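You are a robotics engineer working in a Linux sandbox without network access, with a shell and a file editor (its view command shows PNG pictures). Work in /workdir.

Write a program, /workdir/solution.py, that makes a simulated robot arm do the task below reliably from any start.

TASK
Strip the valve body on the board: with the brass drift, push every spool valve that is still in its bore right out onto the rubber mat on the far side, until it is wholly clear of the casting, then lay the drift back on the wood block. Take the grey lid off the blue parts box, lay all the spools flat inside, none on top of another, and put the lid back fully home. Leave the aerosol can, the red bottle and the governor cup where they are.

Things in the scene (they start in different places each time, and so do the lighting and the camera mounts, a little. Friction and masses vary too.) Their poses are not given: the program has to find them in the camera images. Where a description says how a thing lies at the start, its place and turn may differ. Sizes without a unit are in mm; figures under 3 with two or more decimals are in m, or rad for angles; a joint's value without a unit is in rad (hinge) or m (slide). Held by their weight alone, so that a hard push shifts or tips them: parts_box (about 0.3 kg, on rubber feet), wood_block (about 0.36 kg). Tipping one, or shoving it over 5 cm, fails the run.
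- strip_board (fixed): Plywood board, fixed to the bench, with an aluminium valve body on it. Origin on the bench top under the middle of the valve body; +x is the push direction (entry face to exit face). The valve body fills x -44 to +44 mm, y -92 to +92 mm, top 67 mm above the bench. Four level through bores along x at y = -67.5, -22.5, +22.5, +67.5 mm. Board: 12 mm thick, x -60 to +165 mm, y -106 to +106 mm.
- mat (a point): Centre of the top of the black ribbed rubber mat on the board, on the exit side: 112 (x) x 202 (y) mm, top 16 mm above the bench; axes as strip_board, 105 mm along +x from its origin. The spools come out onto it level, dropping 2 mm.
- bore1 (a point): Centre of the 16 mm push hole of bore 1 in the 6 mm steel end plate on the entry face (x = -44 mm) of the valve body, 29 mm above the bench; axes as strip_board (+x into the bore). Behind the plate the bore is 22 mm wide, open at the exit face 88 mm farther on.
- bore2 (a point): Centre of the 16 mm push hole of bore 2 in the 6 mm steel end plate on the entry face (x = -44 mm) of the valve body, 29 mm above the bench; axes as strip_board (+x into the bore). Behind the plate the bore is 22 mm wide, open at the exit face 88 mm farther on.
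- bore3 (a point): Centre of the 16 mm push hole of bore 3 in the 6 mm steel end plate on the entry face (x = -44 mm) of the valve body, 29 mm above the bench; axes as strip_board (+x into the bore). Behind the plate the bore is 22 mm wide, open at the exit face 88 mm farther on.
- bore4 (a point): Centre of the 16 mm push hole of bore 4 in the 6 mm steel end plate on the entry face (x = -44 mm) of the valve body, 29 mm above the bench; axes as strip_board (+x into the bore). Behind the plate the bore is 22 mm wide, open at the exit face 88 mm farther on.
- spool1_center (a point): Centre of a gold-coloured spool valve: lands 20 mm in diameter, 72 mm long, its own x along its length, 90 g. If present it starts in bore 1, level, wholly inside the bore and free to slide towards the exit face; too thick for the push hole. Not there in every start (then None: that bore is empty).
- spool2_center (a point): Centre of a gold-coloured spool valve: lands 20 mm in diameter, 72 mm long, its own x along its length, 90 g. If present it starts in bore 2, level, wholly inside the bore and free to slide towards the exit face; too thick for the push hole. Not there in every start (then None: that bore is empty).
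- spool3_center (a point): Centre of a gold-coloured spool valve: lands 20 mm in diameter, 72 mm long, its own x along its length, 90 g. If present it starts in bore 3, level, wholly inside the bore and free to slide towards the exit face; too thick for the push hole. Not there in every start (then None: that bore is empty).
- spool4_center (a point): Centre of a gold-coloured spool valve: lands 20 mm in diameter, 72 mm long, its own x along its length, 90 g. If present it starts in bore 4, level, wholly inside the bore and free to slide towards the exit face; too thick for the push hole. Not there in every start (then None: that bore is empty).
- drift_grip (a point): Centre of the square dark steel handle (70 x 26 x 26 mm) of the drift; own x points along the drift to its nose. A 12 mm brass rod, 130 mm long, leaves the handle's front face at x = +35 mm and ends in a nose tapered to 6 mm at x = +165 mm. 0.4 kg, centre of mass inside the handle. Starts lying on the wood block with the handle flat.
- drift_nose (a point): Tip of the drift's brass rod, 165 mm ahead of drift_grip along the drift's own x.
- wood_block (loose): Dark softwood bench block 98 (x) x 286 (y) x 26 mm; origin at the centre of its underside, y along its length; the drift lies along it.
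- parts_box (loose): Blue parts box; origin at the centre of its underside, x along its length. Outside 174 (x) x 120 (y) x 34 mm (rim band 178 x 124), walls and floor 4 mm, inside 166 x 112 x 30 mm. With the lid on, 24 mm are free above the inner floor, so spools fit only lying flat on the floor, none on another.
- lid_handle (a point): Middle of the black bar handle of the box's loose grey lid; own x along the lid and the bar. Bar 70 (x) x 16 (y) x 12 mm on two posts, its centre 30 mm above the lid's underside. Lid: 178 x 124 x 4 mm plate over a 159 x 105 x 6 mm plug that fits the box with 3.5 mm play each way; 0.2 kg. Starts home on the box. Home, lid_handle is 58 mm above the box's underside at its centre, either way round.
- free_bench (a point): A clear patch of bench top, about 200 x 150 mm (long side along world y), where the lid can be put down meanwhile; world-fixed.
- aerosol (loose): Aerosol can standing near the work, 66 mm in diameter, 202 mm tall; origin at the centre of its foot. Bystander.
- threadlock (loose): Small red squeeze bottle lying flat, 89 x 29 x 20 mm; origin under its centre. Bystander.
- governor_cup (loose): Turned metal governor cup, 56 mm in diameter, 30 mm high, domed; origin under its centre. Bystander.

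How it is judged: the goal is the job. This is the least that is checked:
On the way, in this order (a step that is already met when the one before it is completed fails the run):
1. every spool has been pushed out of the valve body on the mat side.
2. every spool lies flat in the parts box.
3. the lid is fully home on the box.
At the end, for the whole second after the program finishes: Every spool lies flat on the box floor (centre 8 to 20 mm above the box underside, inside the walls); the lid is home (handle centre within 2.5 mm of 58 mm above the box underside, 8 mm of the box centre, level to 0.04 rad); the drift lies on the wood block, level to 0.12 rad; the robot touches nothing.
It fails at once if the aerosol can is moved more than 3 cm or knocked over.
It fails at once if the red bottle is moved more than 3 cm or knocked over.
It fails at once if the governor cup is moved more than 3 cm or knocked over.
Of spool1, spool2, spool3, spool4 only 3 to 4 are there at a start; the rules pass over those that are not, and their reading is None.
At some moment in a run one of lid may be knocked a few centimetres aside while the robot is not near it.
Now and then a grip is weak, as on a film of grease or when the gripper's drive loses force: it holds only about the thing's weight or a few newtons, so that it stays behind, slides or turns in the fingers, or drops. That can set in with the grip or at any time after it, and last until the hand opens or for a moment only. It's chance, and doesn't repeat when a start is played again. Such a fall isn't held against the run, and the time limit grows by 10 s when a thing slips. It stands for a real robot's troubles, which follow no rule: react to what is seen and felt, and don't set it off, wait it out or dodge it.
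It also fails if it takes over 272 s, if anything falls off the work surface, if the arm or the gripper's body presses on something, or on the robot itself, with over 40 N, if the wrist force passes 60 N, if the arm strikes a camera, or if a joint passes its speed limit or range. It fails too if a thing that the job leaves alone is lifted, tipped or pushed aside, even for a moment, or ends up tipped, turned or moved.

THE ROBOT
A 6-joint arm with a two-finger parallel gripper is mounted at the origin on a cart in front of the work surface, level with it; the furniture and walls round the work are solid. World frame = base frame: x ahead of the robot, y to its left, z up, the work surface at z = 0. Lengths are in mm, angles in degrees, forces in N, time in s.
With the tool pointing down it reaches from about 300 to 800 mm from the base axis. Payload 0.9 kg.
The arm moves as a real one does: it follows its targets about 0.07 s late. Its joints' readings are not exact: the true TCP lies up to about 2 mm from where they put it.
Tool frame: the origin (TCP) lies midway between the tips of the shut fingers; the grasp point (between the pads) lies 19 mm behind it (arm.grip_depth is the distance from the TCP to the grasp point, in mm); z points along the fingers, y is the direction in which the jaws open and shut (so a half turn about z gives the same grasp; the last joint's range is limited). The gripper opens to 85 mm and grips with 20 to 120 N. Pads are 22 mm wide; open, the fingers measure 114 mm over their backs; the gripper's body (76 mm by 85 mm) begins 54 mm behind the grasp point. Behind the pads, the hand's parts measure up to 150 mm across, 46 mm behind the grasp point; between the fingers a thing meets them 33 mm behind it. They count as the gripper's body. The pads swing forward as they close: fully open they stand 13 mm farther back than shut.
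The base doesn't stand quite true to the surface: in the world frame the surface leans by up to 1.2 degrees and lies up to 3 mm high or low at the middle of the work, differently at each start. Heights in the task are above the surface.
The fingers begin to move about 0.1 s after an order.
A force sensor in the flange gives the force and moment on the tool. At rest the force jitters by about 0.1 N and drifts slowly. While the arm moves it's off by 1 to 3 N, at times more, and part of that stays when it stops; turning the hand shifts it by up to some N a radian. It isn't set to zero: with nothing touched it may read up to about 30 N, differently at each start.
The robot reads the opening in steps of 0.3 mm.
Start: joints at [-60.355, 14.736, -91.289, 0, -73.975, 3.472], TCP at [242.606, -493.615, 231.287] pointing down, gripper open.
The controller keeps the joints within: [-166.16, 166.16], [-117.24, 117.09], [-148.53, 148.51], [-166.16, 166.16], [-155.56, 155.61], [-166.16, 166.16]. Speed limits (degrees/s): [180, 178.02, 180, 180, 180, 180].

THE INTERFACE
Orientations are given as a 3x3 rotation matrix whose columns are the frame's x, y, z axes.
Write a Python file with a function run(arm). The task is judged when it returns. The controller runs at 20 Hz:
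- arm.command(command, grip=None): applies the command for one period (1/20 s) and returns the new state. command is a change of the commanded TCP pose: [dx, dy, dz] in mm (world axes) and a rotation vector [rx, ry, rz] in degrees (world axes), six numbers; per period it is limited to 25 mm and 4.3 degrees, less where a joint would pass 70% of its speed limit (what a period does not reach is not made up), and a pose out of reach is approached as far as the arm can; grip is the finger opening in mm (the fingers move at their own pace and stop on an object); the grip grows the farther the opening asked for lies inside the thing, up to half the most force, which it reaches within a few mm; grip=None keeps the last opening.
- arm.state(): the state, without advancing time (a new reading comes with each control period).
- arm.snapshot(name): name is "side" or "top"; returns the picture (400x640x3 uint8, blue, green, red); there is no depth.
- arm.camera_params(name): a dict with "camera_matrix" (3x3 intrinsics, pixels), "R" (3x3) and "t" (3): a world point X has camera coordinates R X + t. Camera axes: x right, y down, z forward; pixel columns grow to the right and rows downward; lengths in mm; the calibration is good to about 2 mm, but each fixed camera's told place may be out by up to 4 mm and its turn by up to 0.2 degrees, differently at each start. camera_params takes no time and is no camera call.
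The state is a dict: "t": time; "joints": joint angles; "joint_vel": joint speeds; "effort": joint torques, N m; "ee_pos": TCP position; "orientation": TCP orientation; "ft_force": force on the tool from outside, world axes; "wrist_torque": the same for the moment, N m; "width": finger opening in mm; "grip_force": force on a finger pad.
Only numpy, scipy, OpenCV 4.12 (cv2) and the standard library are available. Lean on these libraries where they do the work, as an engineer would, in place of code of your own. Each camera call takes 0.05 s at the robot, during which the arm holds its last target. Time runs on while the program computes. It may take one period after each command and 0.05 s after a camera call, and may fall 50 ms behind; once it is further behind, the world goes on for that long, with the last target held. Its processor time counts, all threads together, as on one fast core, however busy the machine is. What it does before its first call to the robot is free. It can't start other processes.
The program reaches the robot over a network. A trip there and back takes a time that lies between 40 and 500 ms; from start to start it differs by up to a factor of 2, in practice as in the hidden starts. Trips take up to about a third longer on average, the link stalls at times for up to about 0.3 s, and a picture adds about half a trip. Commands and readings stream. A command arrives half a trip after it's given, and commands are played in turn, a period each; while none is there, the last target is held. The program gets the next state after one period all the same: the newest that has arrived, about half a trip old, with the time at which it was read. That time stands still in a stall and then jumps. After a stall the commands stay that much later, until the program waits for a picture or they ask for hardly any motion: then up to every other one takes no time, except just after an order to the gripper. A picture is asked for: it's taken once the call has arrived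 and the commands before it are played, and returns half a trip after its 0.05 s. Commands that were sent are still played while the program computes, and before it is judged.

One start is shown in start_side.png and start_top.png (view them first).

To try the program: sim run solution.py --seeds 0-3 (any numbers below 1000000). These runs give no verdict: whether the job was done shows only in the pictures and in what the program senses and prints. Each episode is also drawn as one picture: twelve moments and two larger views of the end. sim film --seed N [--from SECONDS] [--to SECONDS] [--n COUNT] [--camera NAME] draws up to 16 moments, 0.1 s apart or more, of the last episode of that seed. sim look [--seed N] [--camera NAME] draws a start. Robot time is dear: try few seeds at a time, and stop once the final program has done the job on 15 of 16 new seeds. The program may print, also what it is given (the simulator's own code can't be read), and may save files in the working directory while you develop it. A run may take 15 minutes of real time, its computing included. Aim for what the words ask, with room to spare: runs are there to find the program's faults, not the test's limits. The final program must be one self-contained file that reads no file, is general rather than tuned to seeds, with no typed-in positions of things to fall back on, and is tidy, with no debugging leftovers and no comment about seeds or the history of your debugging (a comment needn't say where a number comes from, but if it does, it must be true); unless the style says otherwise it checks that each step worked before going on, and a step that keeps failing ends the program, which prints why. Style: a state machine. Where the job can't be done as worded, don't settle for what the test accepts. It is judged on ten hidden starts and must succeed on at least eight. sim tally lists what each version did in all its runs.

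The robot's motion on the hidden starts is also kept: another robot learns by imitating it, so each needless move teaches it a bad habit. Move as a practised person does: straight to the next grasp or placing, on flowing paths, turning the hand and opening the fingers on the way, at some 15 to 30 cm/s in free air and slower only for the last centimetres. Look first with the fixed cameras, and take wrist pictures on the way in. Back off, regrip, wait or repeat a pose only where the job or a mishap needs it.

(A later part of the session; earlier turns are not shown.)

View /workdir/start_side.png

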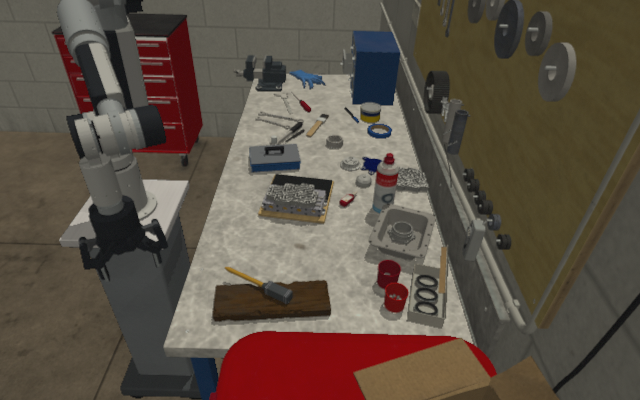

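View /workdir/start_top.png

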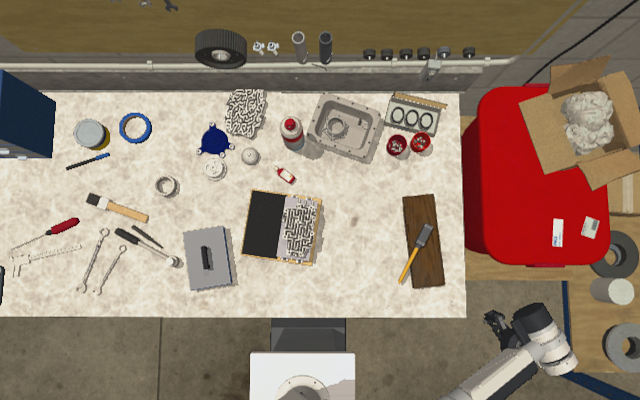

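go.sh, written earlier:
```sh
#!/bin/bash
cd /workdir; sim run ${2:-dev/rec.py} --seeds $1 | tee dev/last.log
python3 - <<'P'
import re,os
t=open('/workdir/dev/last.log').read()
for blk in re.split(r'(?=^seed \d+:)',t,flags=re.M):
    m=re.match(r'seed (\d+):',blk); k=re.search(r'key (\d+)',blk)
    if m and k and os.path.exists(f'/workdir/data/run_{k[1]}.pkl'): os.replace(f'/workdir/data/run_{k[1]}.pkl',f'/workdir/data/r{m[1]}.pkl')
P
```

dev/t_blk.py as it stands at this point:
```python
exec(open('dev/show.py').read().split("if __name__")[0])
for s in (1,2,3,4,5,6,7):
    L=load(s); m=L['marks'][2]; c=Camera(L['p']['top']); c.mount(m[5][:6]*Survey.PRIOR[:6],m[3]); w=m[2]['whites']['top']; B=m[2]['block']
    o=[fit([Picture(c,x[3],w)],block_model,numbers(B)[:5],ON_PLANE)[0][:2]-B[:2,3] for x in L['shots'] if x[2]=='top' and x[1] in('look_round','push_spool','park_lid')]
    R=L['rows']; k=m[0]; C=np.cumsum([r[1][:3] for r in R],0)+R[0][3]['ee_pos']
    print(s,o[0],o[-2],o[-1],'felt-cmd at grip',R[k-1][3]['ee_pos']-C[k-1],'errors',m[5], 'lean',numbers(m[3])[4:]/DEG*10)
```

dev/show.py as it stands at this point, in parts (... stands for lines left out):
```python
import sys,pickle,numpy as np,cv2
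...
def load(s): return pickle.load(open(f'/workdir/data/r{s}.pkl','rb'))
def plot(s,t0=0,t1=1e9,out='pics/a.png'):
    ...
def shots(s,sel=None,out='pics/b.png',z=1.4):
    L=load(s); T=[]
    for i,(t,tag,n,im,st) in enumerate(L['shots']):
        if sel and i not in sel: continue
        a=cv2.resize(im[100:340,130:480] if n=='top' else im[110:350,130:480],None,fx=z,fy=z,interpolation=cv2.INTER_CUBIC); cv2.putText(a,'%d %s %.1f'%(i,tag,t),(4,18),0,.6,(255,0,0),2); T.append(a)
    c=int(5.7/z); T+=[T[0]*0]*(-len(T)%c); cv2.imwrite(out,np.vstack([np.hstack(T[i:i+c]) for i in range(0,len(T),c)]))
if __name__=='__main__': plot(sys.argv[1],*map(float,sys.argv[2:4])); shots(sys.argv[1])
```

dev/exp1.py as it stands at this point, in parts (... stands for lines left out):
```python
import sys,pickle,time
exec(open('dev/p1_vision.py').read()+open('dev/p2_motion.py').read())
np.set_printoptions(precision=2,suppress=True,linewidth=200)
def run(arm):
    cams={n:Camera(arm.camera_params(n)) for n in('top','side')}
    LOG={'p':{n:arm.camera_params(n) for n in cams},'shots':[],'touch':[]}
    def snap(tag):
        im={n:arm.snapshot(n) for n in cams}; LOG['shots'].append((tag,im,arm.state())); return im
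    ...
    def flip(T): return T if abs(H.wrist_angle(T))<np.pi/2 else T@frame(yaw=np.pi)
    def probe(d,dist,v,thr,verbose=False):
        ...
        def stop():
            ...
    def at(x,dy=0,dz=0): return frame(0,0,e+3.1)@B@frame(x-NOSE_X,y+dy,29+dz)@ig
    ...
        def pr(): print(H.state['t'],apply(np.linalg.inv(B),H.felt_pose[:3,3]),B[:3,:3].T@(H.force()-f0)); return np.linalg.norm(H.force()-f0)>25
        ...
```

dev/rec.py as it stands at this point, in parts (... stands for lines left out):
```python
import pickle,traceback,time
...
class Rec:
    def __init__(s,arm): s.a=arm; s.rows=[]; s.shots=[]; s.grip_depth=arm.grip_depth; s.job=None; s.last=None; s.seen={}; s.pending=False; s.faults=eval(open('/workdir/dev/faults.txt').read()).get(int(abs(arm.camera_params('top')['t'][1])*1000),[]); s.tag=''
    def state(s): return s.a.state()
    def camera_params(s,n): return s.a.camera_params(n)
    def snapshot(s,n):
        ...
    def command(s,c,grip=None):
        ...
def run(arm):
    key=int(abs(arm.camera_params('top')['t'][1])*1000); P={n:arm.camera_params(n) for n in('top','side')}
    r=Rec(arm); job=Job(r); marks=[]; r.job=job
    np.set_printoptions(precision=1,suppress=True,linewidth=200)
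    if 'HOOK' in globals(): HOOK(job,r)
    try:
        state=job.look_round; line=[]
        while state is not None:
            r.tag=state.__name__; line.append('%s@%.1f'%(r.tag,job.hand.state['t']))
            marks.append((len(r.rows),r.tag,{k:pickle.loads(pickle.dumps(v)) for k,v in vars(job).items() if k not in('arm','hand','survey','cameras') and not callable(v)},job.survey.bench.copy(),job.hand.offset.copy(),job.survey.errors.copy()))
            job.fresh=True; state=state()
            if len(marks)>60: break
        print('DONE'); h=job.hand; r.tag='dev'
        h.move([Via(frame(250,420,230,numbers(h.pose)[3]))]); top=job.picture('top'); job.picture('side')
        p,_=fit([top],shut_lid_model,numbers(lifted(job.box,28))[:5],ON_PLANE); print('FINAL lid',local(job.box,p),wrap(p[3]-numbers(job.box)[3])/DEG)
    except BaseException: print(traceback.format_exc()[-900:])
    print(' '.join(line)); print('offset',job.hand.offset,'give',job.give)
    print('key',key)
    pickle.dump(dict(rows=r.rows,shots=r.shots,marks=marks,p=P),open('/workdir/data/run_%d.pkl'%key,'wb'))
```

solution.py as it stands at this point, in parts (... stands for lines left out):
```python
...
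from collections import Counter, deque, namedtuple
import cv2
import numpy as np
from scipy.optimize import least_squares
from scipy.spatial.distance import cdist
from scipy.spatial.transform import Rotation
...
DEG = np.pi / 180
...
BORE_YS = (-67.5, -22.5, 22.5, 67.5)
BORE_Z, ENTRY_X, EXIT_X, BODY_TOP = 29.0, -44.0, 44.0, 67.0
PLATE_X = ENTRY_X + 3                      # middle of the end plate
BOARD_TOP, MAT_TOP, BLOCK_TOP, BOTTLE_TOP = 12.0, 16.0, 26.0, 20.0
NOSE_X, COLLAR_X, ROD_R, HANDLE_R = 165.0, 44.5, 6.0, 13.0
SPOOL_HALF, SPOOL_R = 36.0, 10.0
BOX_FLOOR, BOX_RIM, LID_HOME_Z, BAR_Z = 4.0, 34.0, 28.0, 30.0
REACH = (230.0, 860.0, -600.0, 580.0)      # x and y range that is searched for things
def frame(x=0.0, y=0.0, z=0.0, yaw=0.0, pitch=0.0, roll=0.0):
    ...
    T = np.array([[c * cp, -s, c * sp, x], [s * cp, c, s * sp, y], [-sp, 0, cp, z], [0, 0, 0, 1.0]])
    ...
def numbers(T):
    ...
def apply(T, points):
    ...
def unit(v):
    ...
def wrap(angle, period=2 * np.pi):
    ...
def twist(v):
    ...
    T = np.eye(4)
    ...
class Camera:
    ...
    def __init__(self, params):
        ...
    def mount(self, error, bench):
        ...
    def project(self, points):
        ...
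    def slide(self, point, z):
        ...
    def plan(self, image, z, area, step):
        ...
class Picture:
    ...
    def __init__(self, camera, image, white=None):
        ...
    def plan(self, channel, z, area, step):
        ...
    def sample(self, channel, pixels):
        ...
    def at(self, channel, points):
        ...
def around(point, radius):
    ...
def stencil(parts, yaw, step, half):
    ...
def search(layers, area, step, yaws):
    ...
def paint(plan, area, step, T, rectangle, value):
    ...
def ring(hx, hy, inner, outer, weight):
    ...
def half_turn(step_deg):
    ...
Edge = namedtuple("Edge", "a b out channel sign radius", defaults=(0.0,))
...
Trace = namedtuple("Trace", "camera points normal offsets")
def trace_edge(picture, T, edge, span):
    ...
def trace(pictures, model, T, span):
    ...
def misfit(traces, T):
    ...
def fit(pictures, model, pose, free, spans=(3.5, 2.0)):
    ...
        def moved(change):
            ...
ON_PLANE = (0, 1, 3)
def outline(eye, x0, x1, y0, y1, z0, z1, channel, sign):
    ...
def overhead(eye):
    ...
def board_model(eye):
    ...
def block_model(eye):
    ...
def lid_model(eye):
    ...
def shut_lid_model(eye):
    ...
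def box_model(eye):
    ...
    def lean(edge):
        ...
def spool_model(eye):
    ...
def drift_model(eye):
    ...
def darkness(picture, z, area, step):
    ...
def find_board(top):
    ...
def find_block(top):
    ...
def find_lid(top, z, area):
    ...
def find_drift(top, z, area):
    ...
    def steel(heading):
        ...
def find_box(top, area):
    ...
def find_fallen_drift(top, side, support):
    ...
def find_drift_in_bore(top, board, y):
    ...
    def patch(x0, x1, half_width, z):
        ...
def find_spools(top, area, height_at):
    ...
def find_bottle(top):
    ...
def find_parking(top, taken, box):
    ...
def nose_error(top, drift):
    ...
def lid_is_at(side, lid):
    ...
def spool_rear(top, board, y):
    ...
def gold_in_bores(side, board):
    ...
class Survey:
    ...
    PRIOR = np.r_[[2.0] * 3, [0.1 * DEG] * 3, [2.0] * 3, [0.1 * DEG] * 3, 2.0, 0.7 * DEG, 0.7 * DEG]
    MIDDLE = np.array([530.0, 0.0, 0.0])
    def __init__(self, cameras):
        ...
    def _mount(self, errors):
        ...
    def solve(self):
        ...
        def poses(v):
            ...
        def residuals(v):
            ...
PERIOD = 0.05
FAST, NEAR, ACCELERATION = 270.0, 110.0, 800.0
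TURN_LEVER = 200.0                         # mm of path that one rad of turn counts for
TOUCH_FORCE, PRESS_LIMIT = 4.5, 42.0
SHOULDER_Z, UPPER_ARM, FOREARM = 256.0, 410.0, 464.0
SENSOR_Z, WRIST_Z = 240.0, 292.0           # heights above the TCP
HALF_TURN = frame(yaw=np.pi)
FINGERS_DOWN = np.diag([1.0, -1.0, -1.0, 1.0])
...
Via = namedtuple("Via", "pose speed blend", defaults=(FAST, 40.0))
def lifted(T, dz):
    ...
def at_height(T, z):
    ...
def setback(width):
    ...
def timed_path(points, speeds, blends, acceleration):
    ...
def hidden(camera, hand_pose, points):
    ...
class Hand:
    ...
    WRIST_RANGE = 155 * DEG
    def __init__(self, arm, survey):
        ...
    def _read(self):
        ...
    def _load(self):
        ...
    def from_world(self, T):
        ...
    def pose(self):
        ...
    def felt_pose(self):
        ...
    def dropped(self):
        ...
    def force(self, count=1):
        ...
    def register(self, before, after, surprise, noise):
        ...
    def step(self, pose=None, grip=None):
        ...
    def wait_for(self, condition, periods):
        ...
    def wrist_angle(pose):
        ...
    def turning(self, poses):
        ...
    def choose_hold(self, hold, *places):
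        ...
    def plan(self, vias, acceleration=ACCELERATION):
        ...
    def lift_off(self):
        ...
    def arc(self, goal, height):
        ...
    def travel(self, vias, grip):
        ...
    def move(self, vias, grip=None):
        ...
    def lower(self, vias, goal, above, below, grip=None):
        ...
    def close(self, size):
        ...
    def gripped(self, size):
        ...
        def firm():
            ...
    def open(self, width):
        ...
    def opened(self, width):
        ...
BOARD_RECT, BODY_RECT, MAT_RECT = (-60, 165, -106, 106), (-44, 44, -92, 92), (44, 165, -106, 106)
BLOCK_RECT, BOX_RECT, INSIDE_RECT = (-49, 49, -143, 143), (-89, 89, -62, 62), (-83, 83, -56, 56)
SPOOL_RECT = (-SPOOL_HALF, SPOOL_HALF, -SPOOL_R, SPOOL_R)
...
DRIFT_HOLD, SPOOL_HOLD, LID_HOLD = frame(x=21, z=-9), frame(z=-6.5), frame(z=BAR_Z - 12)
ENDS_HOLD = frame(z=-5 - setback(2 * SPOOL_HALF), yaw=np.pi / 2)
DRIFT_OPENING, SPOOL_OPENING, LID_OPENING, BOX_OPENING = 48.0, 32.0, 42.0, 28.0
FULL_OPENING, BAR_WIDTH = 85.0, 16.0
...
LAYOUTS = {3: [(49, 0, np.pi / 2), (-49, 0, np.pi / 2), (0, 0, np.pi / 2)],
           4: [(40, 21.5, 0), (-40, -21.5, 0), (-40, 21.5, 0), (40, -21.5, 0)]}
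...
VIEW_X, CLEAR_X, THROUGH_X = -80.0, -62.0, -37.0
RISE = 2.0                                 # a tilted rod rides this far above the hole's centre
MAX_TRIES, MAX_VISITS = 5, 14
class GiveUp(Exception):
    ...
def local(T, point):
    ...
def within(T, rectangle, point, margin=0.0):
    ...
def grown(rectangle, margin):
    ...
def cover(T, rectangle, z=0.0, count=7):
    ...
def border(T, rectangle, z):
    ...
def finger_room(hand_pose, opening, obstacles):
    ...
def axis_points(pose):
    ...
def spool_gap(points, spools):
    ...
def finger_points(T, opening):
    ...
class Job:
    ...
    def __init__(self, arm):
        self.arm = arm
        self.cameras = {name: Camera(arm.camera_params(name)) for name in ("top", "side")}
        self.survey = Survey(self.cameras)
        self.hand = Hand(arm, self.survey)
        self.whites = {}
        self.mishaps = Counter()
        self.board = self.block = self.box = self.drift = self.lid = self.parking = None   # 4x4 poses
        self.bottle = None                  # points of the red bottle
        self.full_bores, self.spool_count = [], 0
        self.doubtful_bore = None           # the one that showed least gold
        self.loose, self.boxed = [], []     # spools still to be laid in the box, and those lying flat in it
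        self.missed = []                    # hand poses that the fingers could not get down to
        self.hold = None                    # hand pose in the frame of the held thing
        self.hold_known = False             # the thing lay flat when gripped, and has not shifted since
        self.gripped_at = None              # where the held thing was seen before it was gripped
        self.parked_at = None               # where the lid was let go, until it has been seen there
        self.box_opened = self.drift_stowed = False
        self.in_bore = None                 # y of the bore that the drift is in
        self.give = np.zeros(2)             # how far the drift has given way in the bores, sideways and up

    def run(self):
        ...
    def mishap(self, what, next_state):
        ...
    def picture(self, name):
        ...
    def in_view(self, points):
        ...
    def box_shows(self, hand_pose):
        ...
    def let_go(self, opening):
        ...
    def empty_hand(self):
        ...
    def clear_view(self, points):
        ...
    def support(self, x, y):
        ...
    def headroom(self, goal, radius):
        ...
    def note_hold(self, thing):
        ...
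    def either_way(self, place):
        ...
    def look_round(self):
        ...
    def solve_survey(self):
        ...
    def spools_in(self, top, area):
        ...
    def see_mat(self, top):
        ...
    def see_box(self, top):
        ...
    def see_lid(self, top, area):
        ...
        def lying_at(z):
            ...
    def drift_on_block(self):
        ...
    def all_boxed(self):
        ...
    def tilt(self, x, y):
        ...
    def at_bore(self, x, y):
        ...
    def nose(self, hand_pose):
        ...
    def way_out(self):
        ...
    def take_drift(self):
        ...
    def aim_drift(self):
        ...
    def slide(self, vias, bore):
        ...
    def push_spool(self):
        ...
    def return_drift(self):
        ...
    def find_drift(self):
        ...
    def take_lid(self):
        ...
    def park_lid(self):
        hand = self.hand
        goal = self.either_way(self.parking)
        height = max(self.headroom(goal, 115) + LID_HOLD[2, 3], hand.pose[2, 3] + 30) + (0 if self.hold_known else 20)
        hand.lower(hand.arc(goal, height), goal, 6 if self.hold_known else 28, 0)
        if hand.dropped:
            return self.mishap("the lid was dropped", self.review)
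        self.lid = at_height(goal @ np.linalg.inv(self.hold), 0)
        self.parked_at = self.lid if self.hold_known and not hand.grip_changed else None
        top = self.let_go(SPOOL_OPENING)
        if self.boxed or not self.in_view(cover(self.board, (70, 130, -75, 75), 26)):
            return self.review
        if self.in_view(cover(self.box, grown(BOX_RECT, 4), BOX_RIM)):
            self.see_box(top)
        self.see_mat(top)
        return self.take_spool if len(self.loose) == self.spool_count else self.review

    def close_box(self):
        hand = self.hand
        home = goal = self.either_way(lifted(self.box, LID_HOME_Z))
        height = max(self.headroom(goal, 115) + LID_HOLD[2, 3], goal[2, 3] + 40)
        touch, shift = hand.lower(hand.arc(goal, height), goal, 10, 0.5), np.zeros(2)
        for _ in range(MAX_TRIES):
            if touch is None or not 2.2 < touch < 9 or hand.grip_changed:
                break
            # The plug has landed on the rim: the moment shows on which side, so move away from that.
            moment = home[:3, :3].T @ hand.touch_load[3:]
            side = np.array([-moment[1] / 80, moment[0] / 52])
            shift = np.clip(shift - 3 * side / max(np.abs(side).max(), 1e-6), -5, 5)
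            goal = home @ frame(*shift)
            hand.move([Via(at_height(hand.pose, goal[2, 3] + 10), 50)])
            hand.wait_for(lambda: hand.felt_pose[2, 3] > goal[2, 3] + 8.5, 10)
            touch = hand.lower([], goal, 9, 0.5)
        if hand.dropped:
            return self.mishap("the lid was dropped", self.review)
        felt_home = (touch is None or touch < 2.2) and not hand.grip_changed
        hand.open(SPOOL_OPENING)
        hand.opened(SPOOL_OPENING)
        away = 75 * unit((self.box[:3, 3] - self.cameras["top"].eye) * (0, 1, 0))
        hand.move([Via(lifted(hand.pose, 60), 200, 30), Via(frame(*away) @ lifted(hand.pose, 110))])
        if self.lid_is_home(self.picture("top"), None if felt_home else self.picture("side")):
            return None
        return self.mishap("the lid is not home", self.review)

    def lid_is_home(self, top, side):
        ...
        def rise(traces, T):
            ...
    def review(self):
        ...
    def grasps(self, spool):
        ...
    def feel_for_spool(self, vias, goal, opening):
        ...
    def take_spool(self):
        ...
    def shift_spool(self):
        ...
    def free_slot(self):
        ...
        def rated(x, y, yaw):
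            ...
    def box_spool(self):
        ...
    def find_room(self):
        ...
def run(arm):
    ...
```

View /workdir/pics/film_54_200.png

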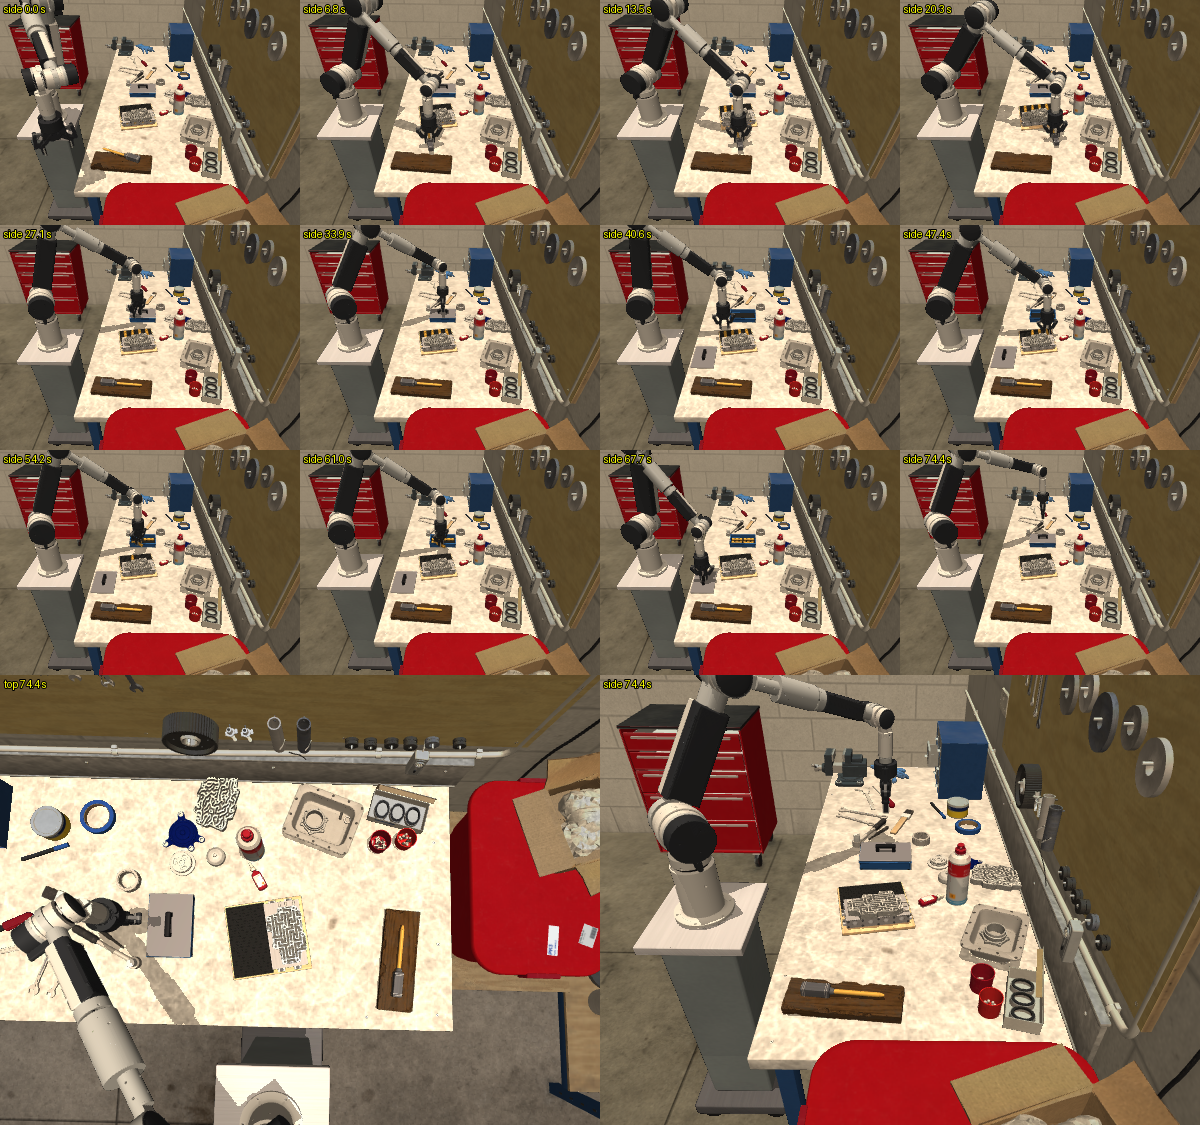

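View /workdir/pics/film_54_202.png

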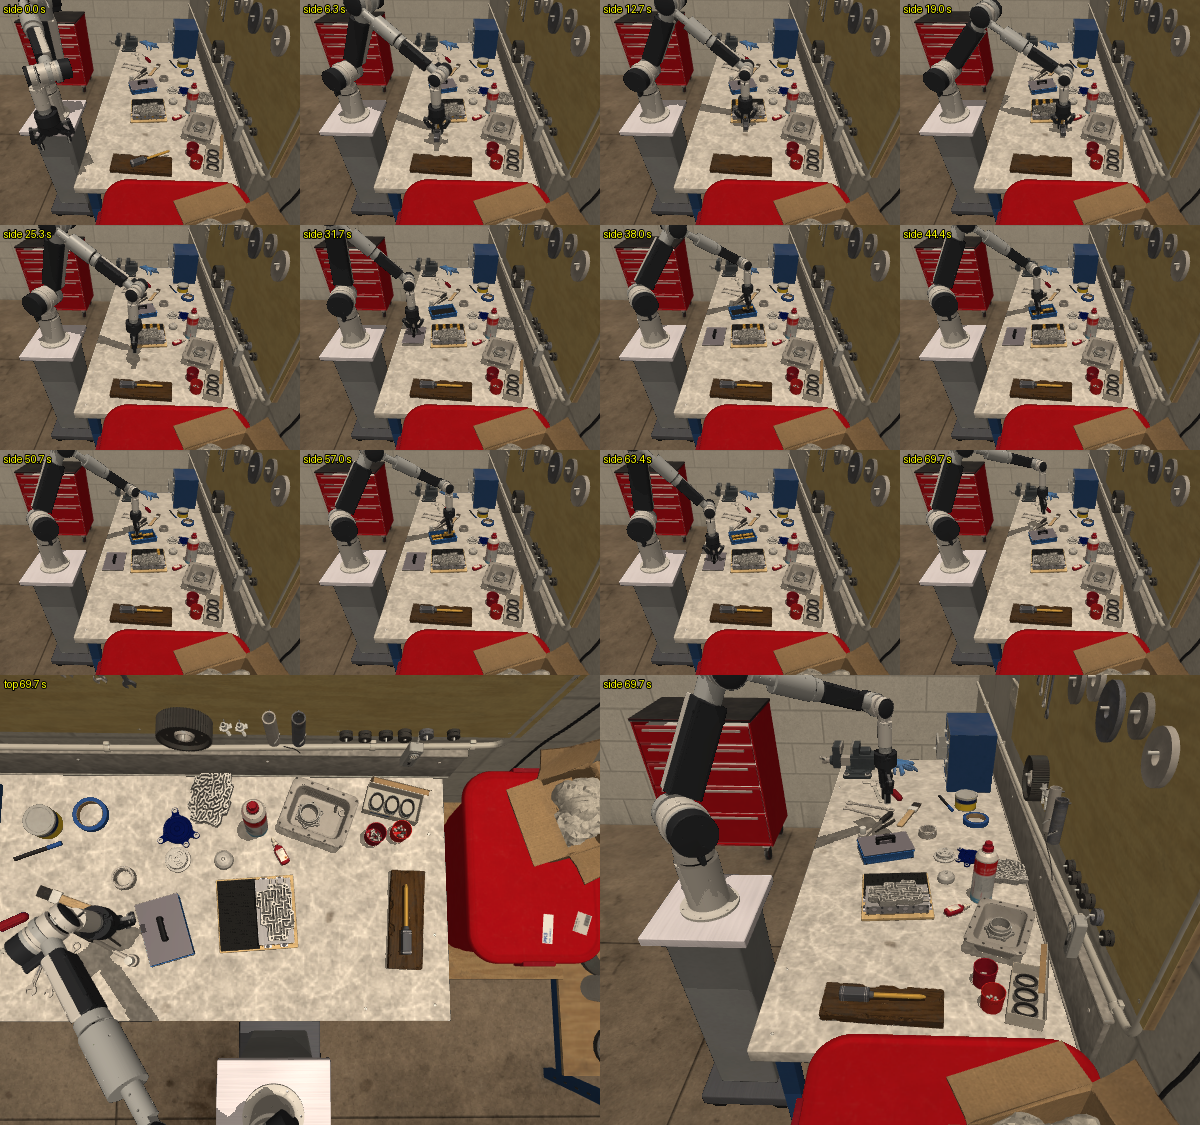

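```bash
cd /workdir && sim run solution.py --seeds 204-209
```

```text
seed 204: ran (66.08 s, 1.38 s of it while the program computed)
  peaks (forces smoothed over 0.04 s; joint_speed as a share of its limit): {'wrist_N': 26.36, 'joint_speed': 0.37}
  printed:
    7.9 s: the drift has shifted in the fingers
    Done: the spools are boxed, the lid is home and the drift is on its block.
seed 205: ran (56.73 s, 1.11 s of it while the program computed)
  peaks (forces smoothed over 0.04 s; joint_speed as a share of its limit): {'wrist_N': 26.96, 'joint_speed': 0.43}
  printed:
    Done: the spools are boxed, the lid is home and the drift is on its block.
seed 206: ran (117.7 s, 3.21 s of it while the program computed)
  peaks (forces smoothed over 0.04 s; joint_speed as a share of its limit): {'wrist_N': 32.61, 'joint_speed': 0.32}
  printed:
    52.8 s: the lid is not home
    83.6 s: the lid is not home
    108.5 s: the lid is not home
    Done: the spools are boxed, the lid is home and the drift is on its block.
seed 207: ran (66.0 s, 1.08 s of it while the program computed)
  peaks (forces smoothed over 0.04 s; joint_speed as a share of its limit): {'wrist_N': 24.59, 'joint_speed': 0.35}
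  printed:
    Done: the spools are boxed, the lid is home and the drift is on its block.
seed 208: ran (71.58 s, 1.09 s of it while the program computed)
  peaks (forces smoothed over 0.04 s; joint_speed as a share of its limit): {'wrist_N': 16.13, 'joint_speed': 0.43}
  printed:
    Done: the spools are boxed, the lid is home and the drift is on its block.
seed 209: ran (70.64 s, 1.37 s of it while the program computed)
  peaks (forces smoothed over 0.04 s; joint_speed as a share of its limit): {'wrist_N': 23.77, 'joint_speed': 0.31}
  printed:
    66.9 s: the lid is not home
    Done: the spools are boxed, the lid is home and the drift is on its block.
seed 204 drawn, picture: /workdir/pics/film_60_204.png
seed 205 drawn, picture: /workdir/pics/film_60_205.png
seed 206 drawn, picture: /workdir/pics/film_60_206.png
seed 207 drawn, picture: /workdir/pics/film_60_207.png
seed 208 drawn, picture: /workdir/pics/film_60_208.png
seed 209 drawn, picture: /workdir/pics/film_60_209.png
6 run
```

```bash
cd /workdir && sim film --seed 206 --from 48 --to 117 --n 16 --camera top; sim film --seed 209 --from 62 --to 70.6 --n 8 --camera top
```

```text
picture: /workdir/pics/part_3_206.png
picture: /workdir/pics/part_4_209.png
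```

View /workdir/pics/part_3_206.png

View /workdir/pics/part_4_209.png

```bash
cd /workdir && dev/go.sh 206,209
```

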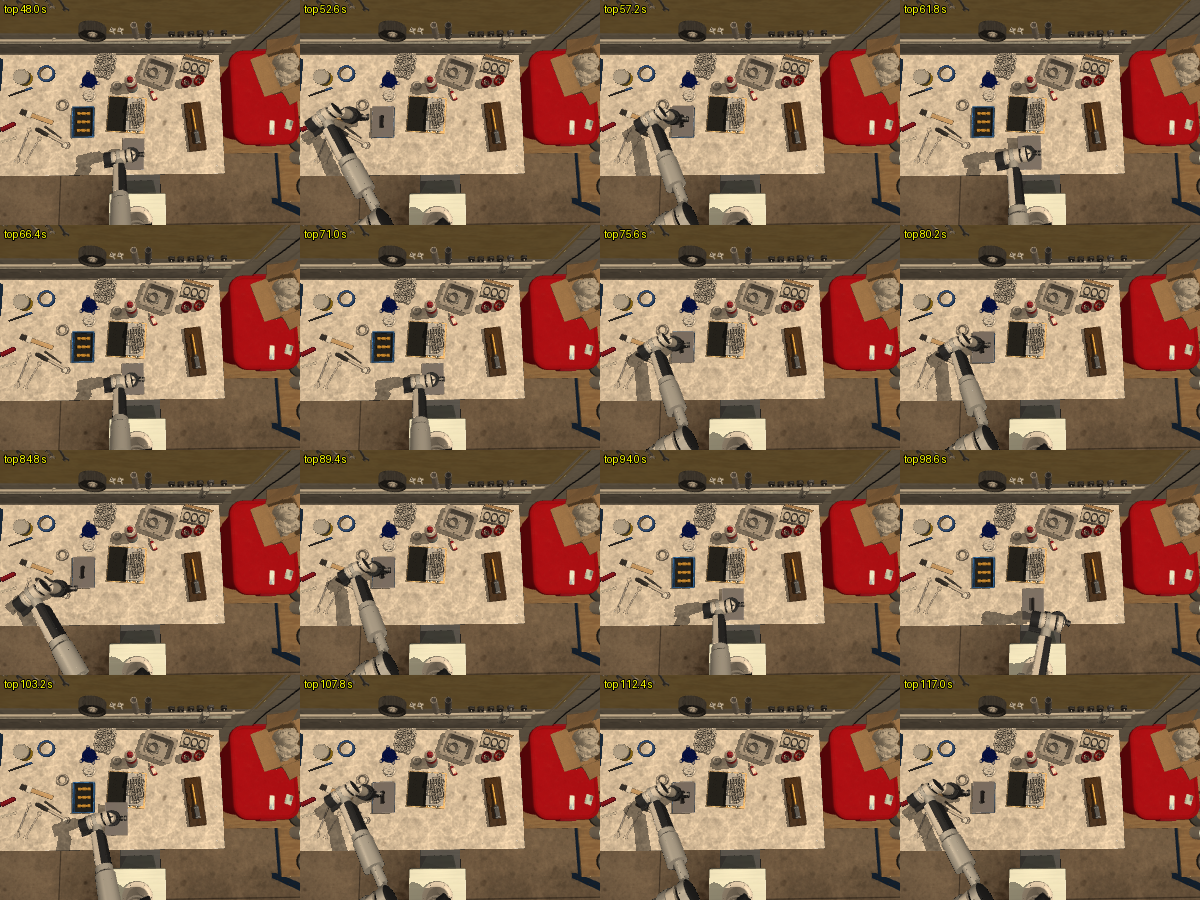

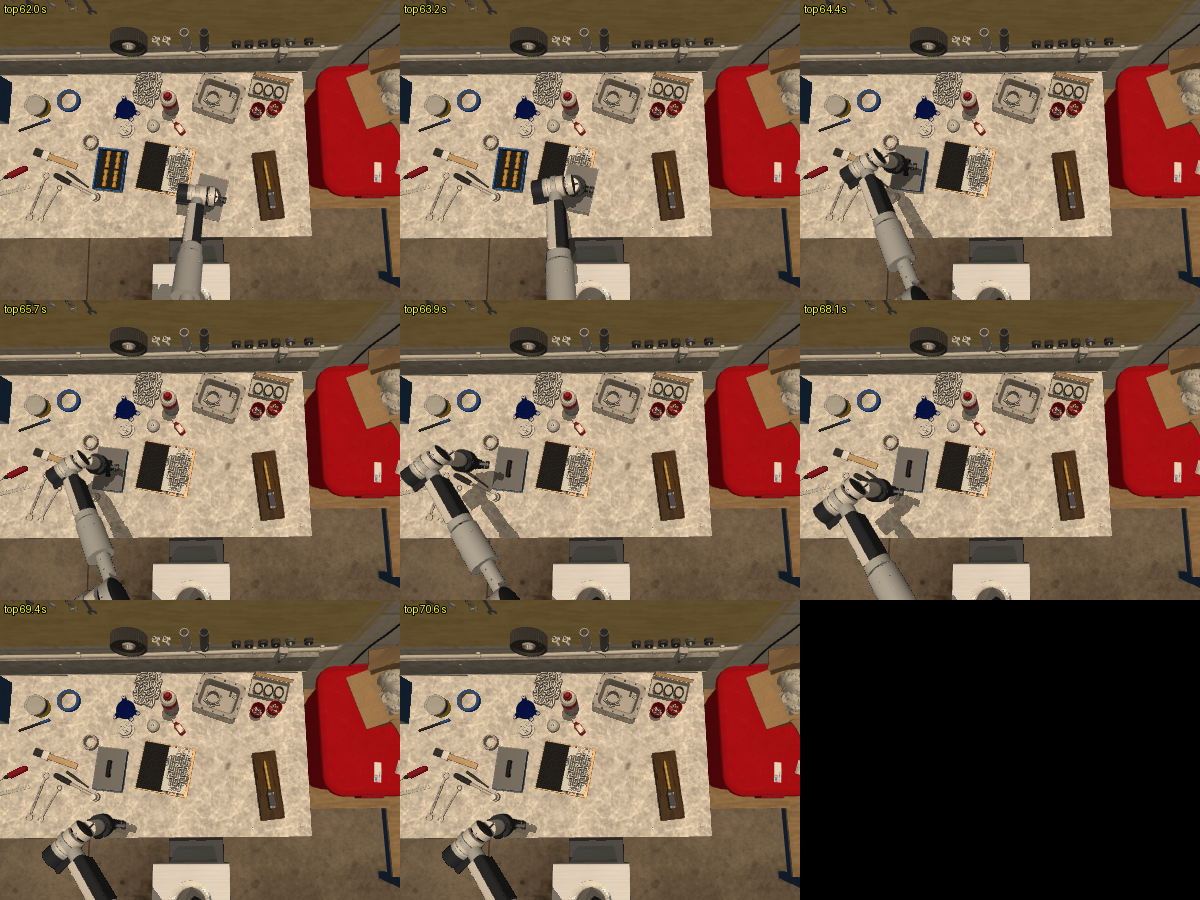

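```text
seed 206: ran (64.57 s, 1.48 s of it while the program computed)
  peaks (forces smoothed over 0.04 s; joint_speed as a share of its limit): {'wrist_N': 19.87, 'joint_speed': 0.32}
  printed:
    59.4 s: the lid is not home
    DONE
    FINAL lid [-1.1  3.3  0. ] 0.10427455964419138
    look_round@0.0 take_drift@0.3 aim_drift@5.2 push_spool@7.0 push_spool@9.6 push_spool@13.4 return_drift@17.2 take_lid@20.9 park_lid@25.1 take_spool@28.7 box_spool@31.7 take_spool@34.0 box_spool@36.1 take_spool@38.6 box_spool@40.9 take_lid@44.0 close_box@47.5 review@59.4
    offset [-3.1  1.7] give [0. 0.]
    key 606724
seed 209: ran (69.58 s, 1.27 s of it while the program computed)
  peaks (forces smoothed over 0.04 s; joint_speed as a share of its limit): {'wrist_N': 23.89, 'joint_speed': 0.3}
  printed:
    DONE
    FINAL lid [-0.1  2.7  0. ] 0.09802284097156708
    look_round@0.0 take_drift@0.3 aim_drift@4.9 push_spool@6.5 push_spool@9.0 push_spool@12.4 push_spool@16.1 return_drift@19.6 take_lid@23.4 park_lid@27.9 take_spool@31.5 box_spool@34.7 take_spool@37.7 box_spool@40.6 take_spool@43.5 box_spool@46.3 take_spool@50.0 box_spool@52.9 take_lid@56.6 close_box@61.3
    offset [-4.1  1. ] give [0. 0.]
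    key 616462
seed 206 drawn, picture: /workdir/pics/film_62_206.png
seed 209 drawn, picture: /workdir/pics/film_62_209.png
2 run
```

```bash
cd /workdir && python3 dev/show.py 206 43 62; cat > dev/t_close.py <<'P'
exec(open('dev/show.py').read().split("if __name__")[0])
from scipy.signal import find_peaks
for s in sys.argv[1:]:
    L=load(s); M=L['marks']; R=L['rows']; i=[i for i,m in enumerate(M) if m[1]=='close_box'][0]
    a=M[i][0]; b=M[i+1][0] if i+1<len(M) else len(R); box=M[i][2]['box']; B=M[i][3]; off=M[i][4]
    F=np.array([r[3]['ft_force'] for r in R[a:b]]); T=np.array([r[3]['wrist_torque'] for r in R[a:b]])*1000
    print(s,'hold',numbers(M[i][2]['hold']),'box yaw',numbers(box)[3]/DEG,'lid yaw',numbers(M[i][2]['lid'])[3]/DEG, [m[4] for m in M if m[1] in('push_spool','park_lid','close_box')])
    for k in find_peaks(F[:,2]-np.median(F[:,2]),height=4,distance=12)[0]:
        if k<15: continue
        f=box[:3,:3].T@(F[k]-np.median(F[k-12:k-6],0)); t=box[:3,:3].T@(T[k]-np.median(T[k-12:k-6],0))
        m=t-np.cross((0,0,-240),f); p=apply(np.linalg.inv(box)@frame(*off)@np.linalg.inv(B),R[a+k][3]['ee_pos'])
        print(s,k,p-(0,0,46),f,np.array([-m[1],m[0]])/f[2])
P
python3 dev/t_close.py 206 209
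```

View /workdir/pics/a.png

```text
206 hold [-0.8  0.  17.4  0.   0.   0. ] box yaw -0.13996716765756168 lid yaw -1.1992871446446773 [array([-3.5, -1.2]), array([-3.5, -1.2]), array([-3.5, -1.2]), array([-3. ,  2.3]), array([-3.1,  1.7])]
206 60 [-0.8  0.2  2. ] [-5.5 -0.3 19.9] [12.2  0.5]
206 91 [-3.3  0.4  1.9] [-4.2 -2.4 18.4] [12.1 14.1]
206 123 [-4.3 -2.6  1.9] [-4.1 -0.9 18.5] [9.1 3.4]
206 149 [-3.4 -4.6  6.8] [-1.8  1.9 12.9] [  0.5 -39.9]
206 174 [-5.1 -2.2  1.9] [-2.7 -2.5 17.6] [-6.2  8.8]
206 201 [-1.  -3.7  2. ] [-3.2  2.2 15.8] [ -1. -11.]
209 hold [ 0.6  0.  17.5  3.1  0.   0. ] box yaw 173.3671657026556 lid yaw 164.90806617709524 [array([-4.2,  0.6]), array([-4.2,  0.6]), array([-4.2,  0.6]), array([-4.2,  0.6]), array([-3.7,  2.1]), array([-4.1,  1. ])]
```

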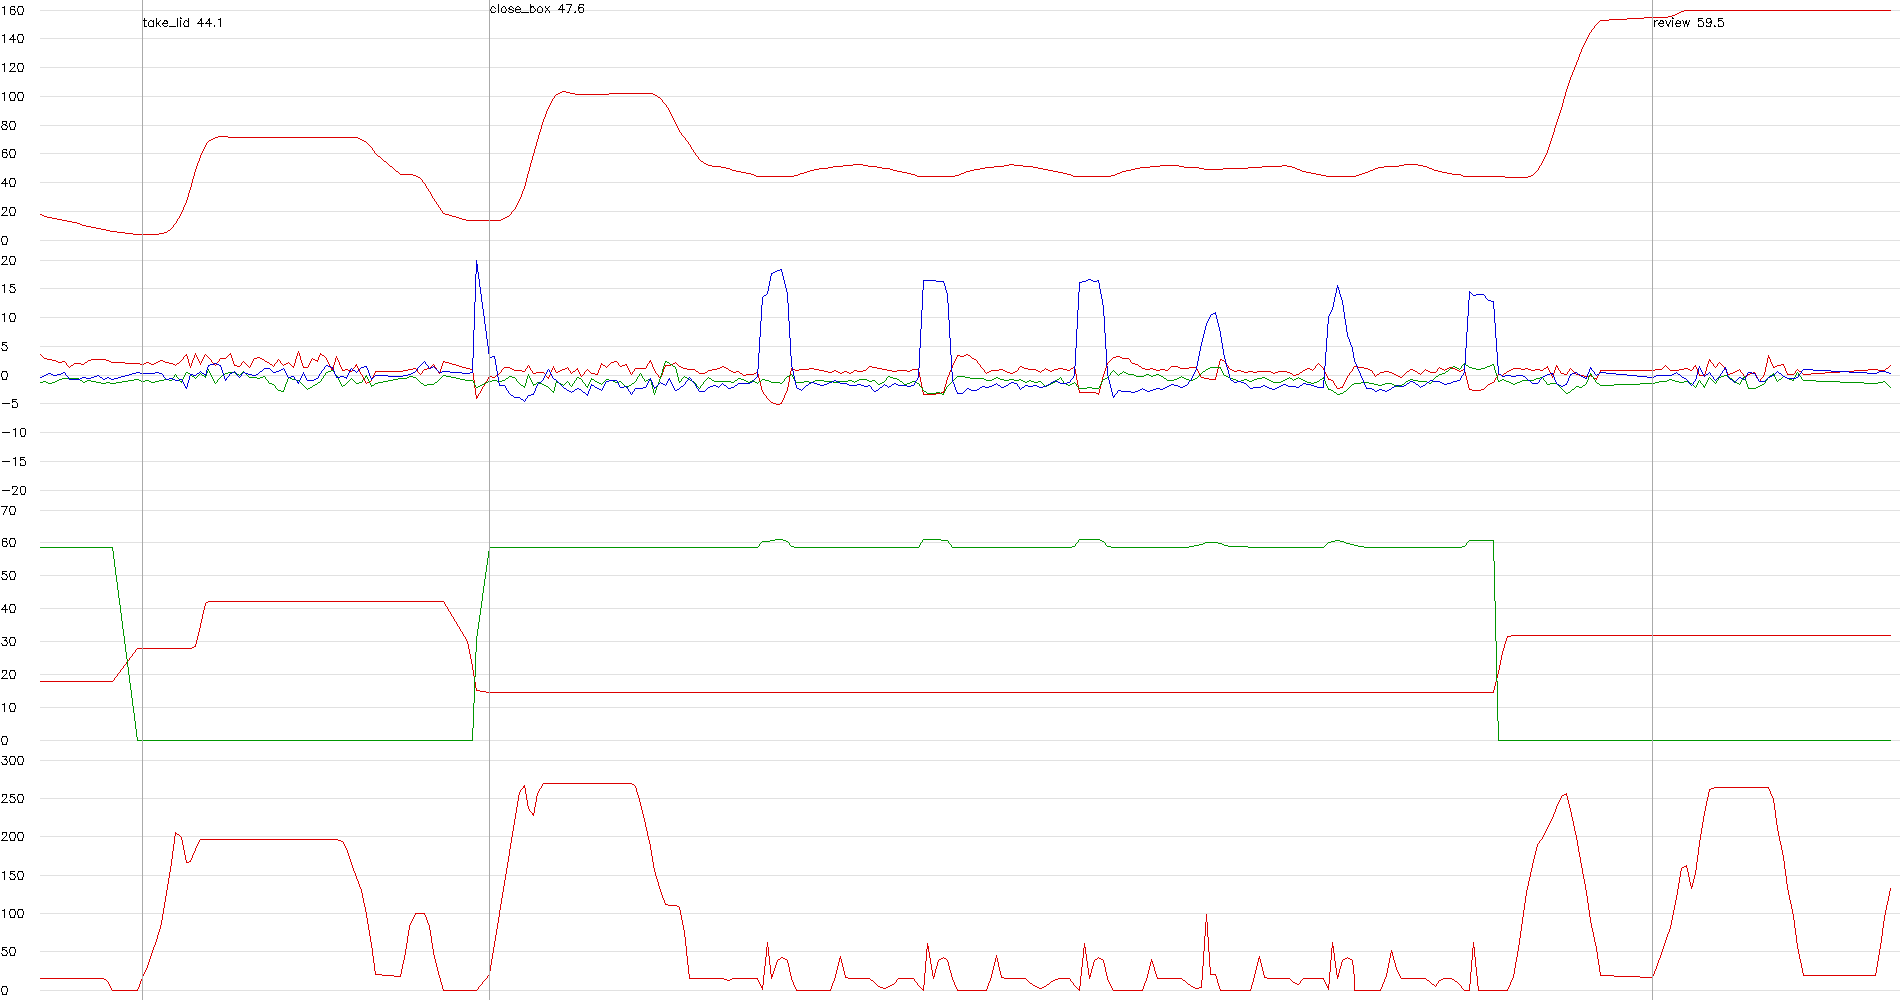

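```bash
cd /workdir && cat dev/t_rise.py >/dev/null; cat > dev/t_home.py <<'P'
exec(open('dev/show.py').read().split("if __name__")[0])
class A:
    def __init__(s,L): s.L=L; s.q=[]
    def camera_params(s,n): return s.L['p'][n]
    def state(s): return s.L['rows'][0][3]
    def snapshot(s,n): return s.q.pop(0)
for s in sys.argv[1:]:
    L=load(s); M=L['marks']; a=A(L); j=Job(a); a.q=[L['shots'][0][3],L['shots'][1][3]]; j.look_round()
    m=M[-1]; j.survey._mount(m[5]); j.survey.poses['lid']=numbers(M[2][2]['lid'])[:5]
    t0=[x for x in M if x[1]=='close_box'][-1]; tt=L['rows'][t0[0]][3]['t']
    out=[]
    for t,tag,n,im,st in L['shots']:
        if t<tt: continue
        vars(j).update(m[2]); P=Picture(j.cameras[n],im,j.whites[n])
        if n=='top':
            ok=j.see_lid(P,around(j.box[:2,3],170)); lid=j.lid; out+=[tag[:3],ok,local(j.box,j.lid[:2,3])[:2],j.lid[2,3]]
        else:
            def rise(traces, T):
                far = [t for t in traces if t.camera is P.camera and abs(t.normal[1]) > 0.8]
                per_mm = misfit(far, lifted(T, 1)) - misfit(far, T)
                return -np.mean(misfit(far, T) / per_mm) if far else np.nan
            out+=['rise %.1f %.1f'%(rise(j.survey.traces['lid'],frame(*j.survey.poses['lid'])),rise(trace([P],shut_lid_model,lid,2.5),lid)),lid_is_at(P,lifted(j.box,28))]
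    print(s,*out)
P
python3 dev/t_home.py 206 209 2 3 4 5 6 7 8 9 10 11 12 13 14 15
```

```text
206 clo True [-1.2  0.1] 34.0 rise -0.8 -5.6 True rev True [0.8 2.1] 28.0 rise -0.8 -0.9 True dev True [0.7 2.1] 28.0 rise -0.8 -0.9 True
209 clo True [-0.1  2.7] 28.0 dev True [-0.2  2.7] 28.0 rise -0.0 0.0 True
2 clo True [ 0. -0.] 28.0 rise -0.3 -0.1 True dev True [0. 0.] 28.0 rise -0.3 -0.1 True
3 clo True [2.4 3. ] 28.0 rise -0.7 -0.3 True dev True [2.2 3.1] 28.0 rise -0.7 -0.7 True
4 clo True [-1.5 -0. ] 28.0 rise -0.0 1.0 True dev True [-1.5 -0.1] 28.0 rise -0.0 0.1 True
5 clo True [ 1.1 -0.4] 28.0 rise 0.1 -4.7 True dev True [ 1.1 -0.4] 28.0 rise 0.1 -1.2 True
6 clo True [3.6 1.7] 28.0 rise 0.1 0.6 True dev True [3.7 1.8] 28.0 rise 0.1 0.1 True
7 clo True [0. 0.] 28.0 rise 0.1 0.5 True dev True [0. 0.] 28.0 rise 0.1 0.3 True
8 clo True [-0.3  0.6] 28.0 rise -0.6 0.2 True dev True [-0.4  0.3] 28.0 rise -0.6 -0.5 True
9 clo True [-2.3  1.8] 28.0 dev True [-2.8  1.8] 28.0 rise -0.3 -0.4 True
10 clo True [0.5 2.5] 28.0 dev True [0.5 2.7] 28.0 rise -0.1 0.0 True
11 clo True [-2.5 -1.2] 28.0 dev True [-2.8 -1.2] 28.0 rise -0.9 -0.6 True
12 clo True [-1.4  1.9] 28.0 dev True [-1.4  1.8] 28.0 rise 0.0 -0.1 True
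13 clo True [-1.3 -1.2] 28.0 rise 0.3 0.8 True dev True [-1.2 -1.3] 28.0 rise 0.3 0.1 True
14 clo True [-1.4 -2. ] 28.0 dev True [-1.3 -2. ] 28.0 rise -1.1 -1.4 True
15 clo True [ 1.3 -1.4] 28.0 dev True [ 1.3 -1.4] 28.0 rise -0.1 -0.3 True
```

```bash
cd /workdir && python3 - <<'P'
def sub(path,a,b):
    s=open(path).read(); assert s.count(a)==1,(a,s.count(a)); open(path,'w').write(s.replace(a,b))
V,M,J='dev/p1_vision.py','dev/p2_motion.py','dev/p3_job.py'
s=open(J).read()
a=s.index("    def close_box"); b=s.index("        def rise(")
s=s[:a]+'''    def rim_side(self, touch, home):
        """Which way from the middle the lid's plug has landed on the rim, going by height and moment; else None."""
        if touch is None or touch < 2.2 or self.hand.grip_changed:
            return None
        moment = home[:3, :3].T @ self.hand.touch_load[3:]
        side = np.array([-moment[1] / 80, moment[0] / 52]) / max(self.hand.touch_load[2], 1)
        lean = max(np.abs(side).max(), 1e-6)
        return side / lean if touch < 9 and (touch > 4.5 or lean > 0.4) else None

    def close_box(self):
        hand = self.hand
        home = goal = self.either_way(lifted(self.box, LID_HOME_Z - self.parking_error))
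        height = max(self.headroom(goal, 115) + LID_HOLD[2, 3], goal[2, 3] + 40)
        touch, shift = hand.lower(hand.arc(goal, height), goal, 10, 0.5), np.zeros(2)
        for _ in range(MAX_TRIES):
            side = self.rim_side(touch, home)
            if side is None:
                break
            shift = np.clip(shift - 3 * side, -5, 5)
            goal = home @ frame(*shift)
            hand.move([Via(at_height(hand.pose, goal[2, 3] + 10), 50)])
            hand.wait_for(lambda: hand.felt_pose[2, 3] > goal[2, 3] + 8.5, 10)
            touch = hand.lower([], goal, 9, 0.5)
        if hand.dropped:
            return self.mishap("the lid was dropped", self.review)
        felt_home = touch is None or touch < 2.2
        hand.open(SPOOL_OPENING)
        hand.opened(SPOOL_OPENING)
        if felt_home:
            hand.move(hand.lift_off() + [Via(lifted(hand.pose, 80))])
            if lid_is_at(self.picture("side"), lifted(self.box, LID_HOME_Z)):
                return None
        return self.check_lid

    def check_lid(self):
        """The lid did not feel quite home: stand back and look."""
        top, side = self.clear_view(cover(self.box, grown(BOX_RECT, 50)))
        return None if self.lid_is_home(top, side) else self.mishap("the lid is not home", self.review)

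    def lid_is_home(self, top, side):
        """The lid is over the box, and as low in it as it was at the start."""
        if not self.see_lid(top, around(self.box[:2, 3], 170)) or self.lid[2, 3] != LID_HOME_Z:
            return False

'''+s[b:]
open(J,'w').write(s)
sub(J,'''        hand.lower(hand.arc(goal, height), goal, 6 if self.hold_known else 28, 0)
        if hand.dropped:
            return self.mishap("the lid was dropped", self.review)
''','''        touch = hand.lower(hand.arc(goal, height), goal, 6 if self.hold_known else 28, 5 * self.hold_known)
        if hand.dropped:
            return self.mishap("the lid was dropped", self.review)
        if touch is not None and abs(touch) < 4.5 and self.lid[2, 3] == LID_HOME_Z and not hand.grip_changed:
            self.parking_error = touch
''')
sub(J,'''        self.box_opened = self.drift_stowed = False
''','''        self.parking_error = 0.0            # how much higher than reckoned from the box the bench felt there
        self.box_opened = self.drift_stowed = False
''')
P
cat dev/p1_vision.py dev/p2_motion.py dev/p3_job.py > solution.py; python3 -m pyflakes solution.py
sed -i "s/print('offset',job.hand.offset,/print('offset',job.hand.offset,'perr',job.parking_error,/" dev/rec.py;  dev/go.sh 206,0,7; python3 dev/t_close.py 206 0 7
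```

```text
seed 206: ran (55.99 s, 1.04 s of it while the program computed)
  peaks (forces smoothed over 0.04 s; joint_speed as a share of its limit): {'wrist_N': 35.04, 'joint_speed': 0.32}
  printed:
    DONE
    FINAL lid [1.7 7.5 0. ] 0.35367967530457706
    look_round@0.0 take_drift@0.3 aim_drift@5.3 push_spool@7.0 push_spool@9.6 push_spool@13.4 return_drift@17.2 take_lid@20.9 park_lid@25.2 take_spool@29.6 box_spool@32.5 take_spool@34.8 box_spool@37.0 take_spool@39.4 box_spool@41.8 take_lid@44.8 close_box@48.4
    offset [-3.1  1.5] perr -2.520310920882359 give [0. 0.]
    key 606724
seed 0: ran (57.02 s, 1.32 s of it while the program computed)
  peaks (forces smoothed over 0.04 s; joint_speed as a share of its limit): {'wrist_N': 32.63, 'joint_speed': 0.42}
  printed:
    DONE
    FINAL lid [ 1.7 -0.1  0. ] 0.25622627728083075
    look_round@0.0 take_drift@0.4 aim_drift@4.6 push_spool@6.8 push_spool@9.3 push_spool@12.9 return_drift@16.4 take_lid@20.0 park_lid@25.3 take_spool@30.1 box_spool@32.5 take_spool@35.1 box_spool@37.4 take_spool@39.9 box_spool@42.2 take_lid@45.5 close_box@48.6
    offset [0.2 0.8] perr -0.47804675275119024 give [ 0.  -0.2]
    key 605595
seed 7: ran (56.19 s, 0.98 s of it while the program computed)
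  peaks (forces smoothed over 0.04 s; joint_speed as a share of its limit): {'wrist_N': 30.3, 'joint_speed': 0.42}
  printed:
    DONE
    FINAL lid [-0.1  0.7  0. ] 0.22259183883399816
    look_round@0.0 take_drift@0.3 aim_drift@4.6 push_spool@7.1 push_spool@9.6 push_spool@14.0 return_drift@17.7 take_lid@21.3 park_lid@26.3 take_spool@30.1 box_spool@32.9 take_spool@35.1 box_spool@37.2 take_spool@39.6 box_spool@41.9 take_lid@45.4 close_box@48.8
    offset [-0.5  1.2] perr -0.2724815578692308 give [ 0.  -0.5]
    key 583765
seed 0 drawn, picture: /workdir/pics/film_65_0.png
seed 7 drawn, picture: /workdir/pics/film_65_7.png
seed 206 drawn, picture: /workdir/pics/film_65_206.png
3 run
206 hold [-0.8  0.  17.4  0.   0.   0. ] box yaw -0.07896188026543581 lid yaw -0.5361743020126977 [array([-3.5, -1.2]), array([-3.5, -1.2]), array([-3.5, -1.2]), array([-3. ,  2.3]), array([-3.1,  1.5])]
206 59 [-0.7 -0.2  2. ] [-1.3  0.1  4.7] [-0.9 11.1]
0 hold [-0.3  0.  17.5  3.1  0.   0. ] box yaw 7.48475054506667 lid yaw 89.56156562297201 [array([0.8, 0. ]), array([0.8, 0. ]), array([0.8, 0. ]), array([ 0.2, -0.6]), array([0.2, 0.8])]
7 hold [-0.8  0.  17.4  0.   0.   0. ] box yaw 169.68218390039556 lid yaw 0.026384588824482615 [array([-0.2,  0.4]), array([-0.2,  0.4]), array([-0.2,  0.4]), array([-0.6,  0.5]), array([-0.5,  1.2])]
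7 59 [ 0.8  0.  -0.1] [ 1.3 -0.1  7. ] [-3.9 -2.9]
```

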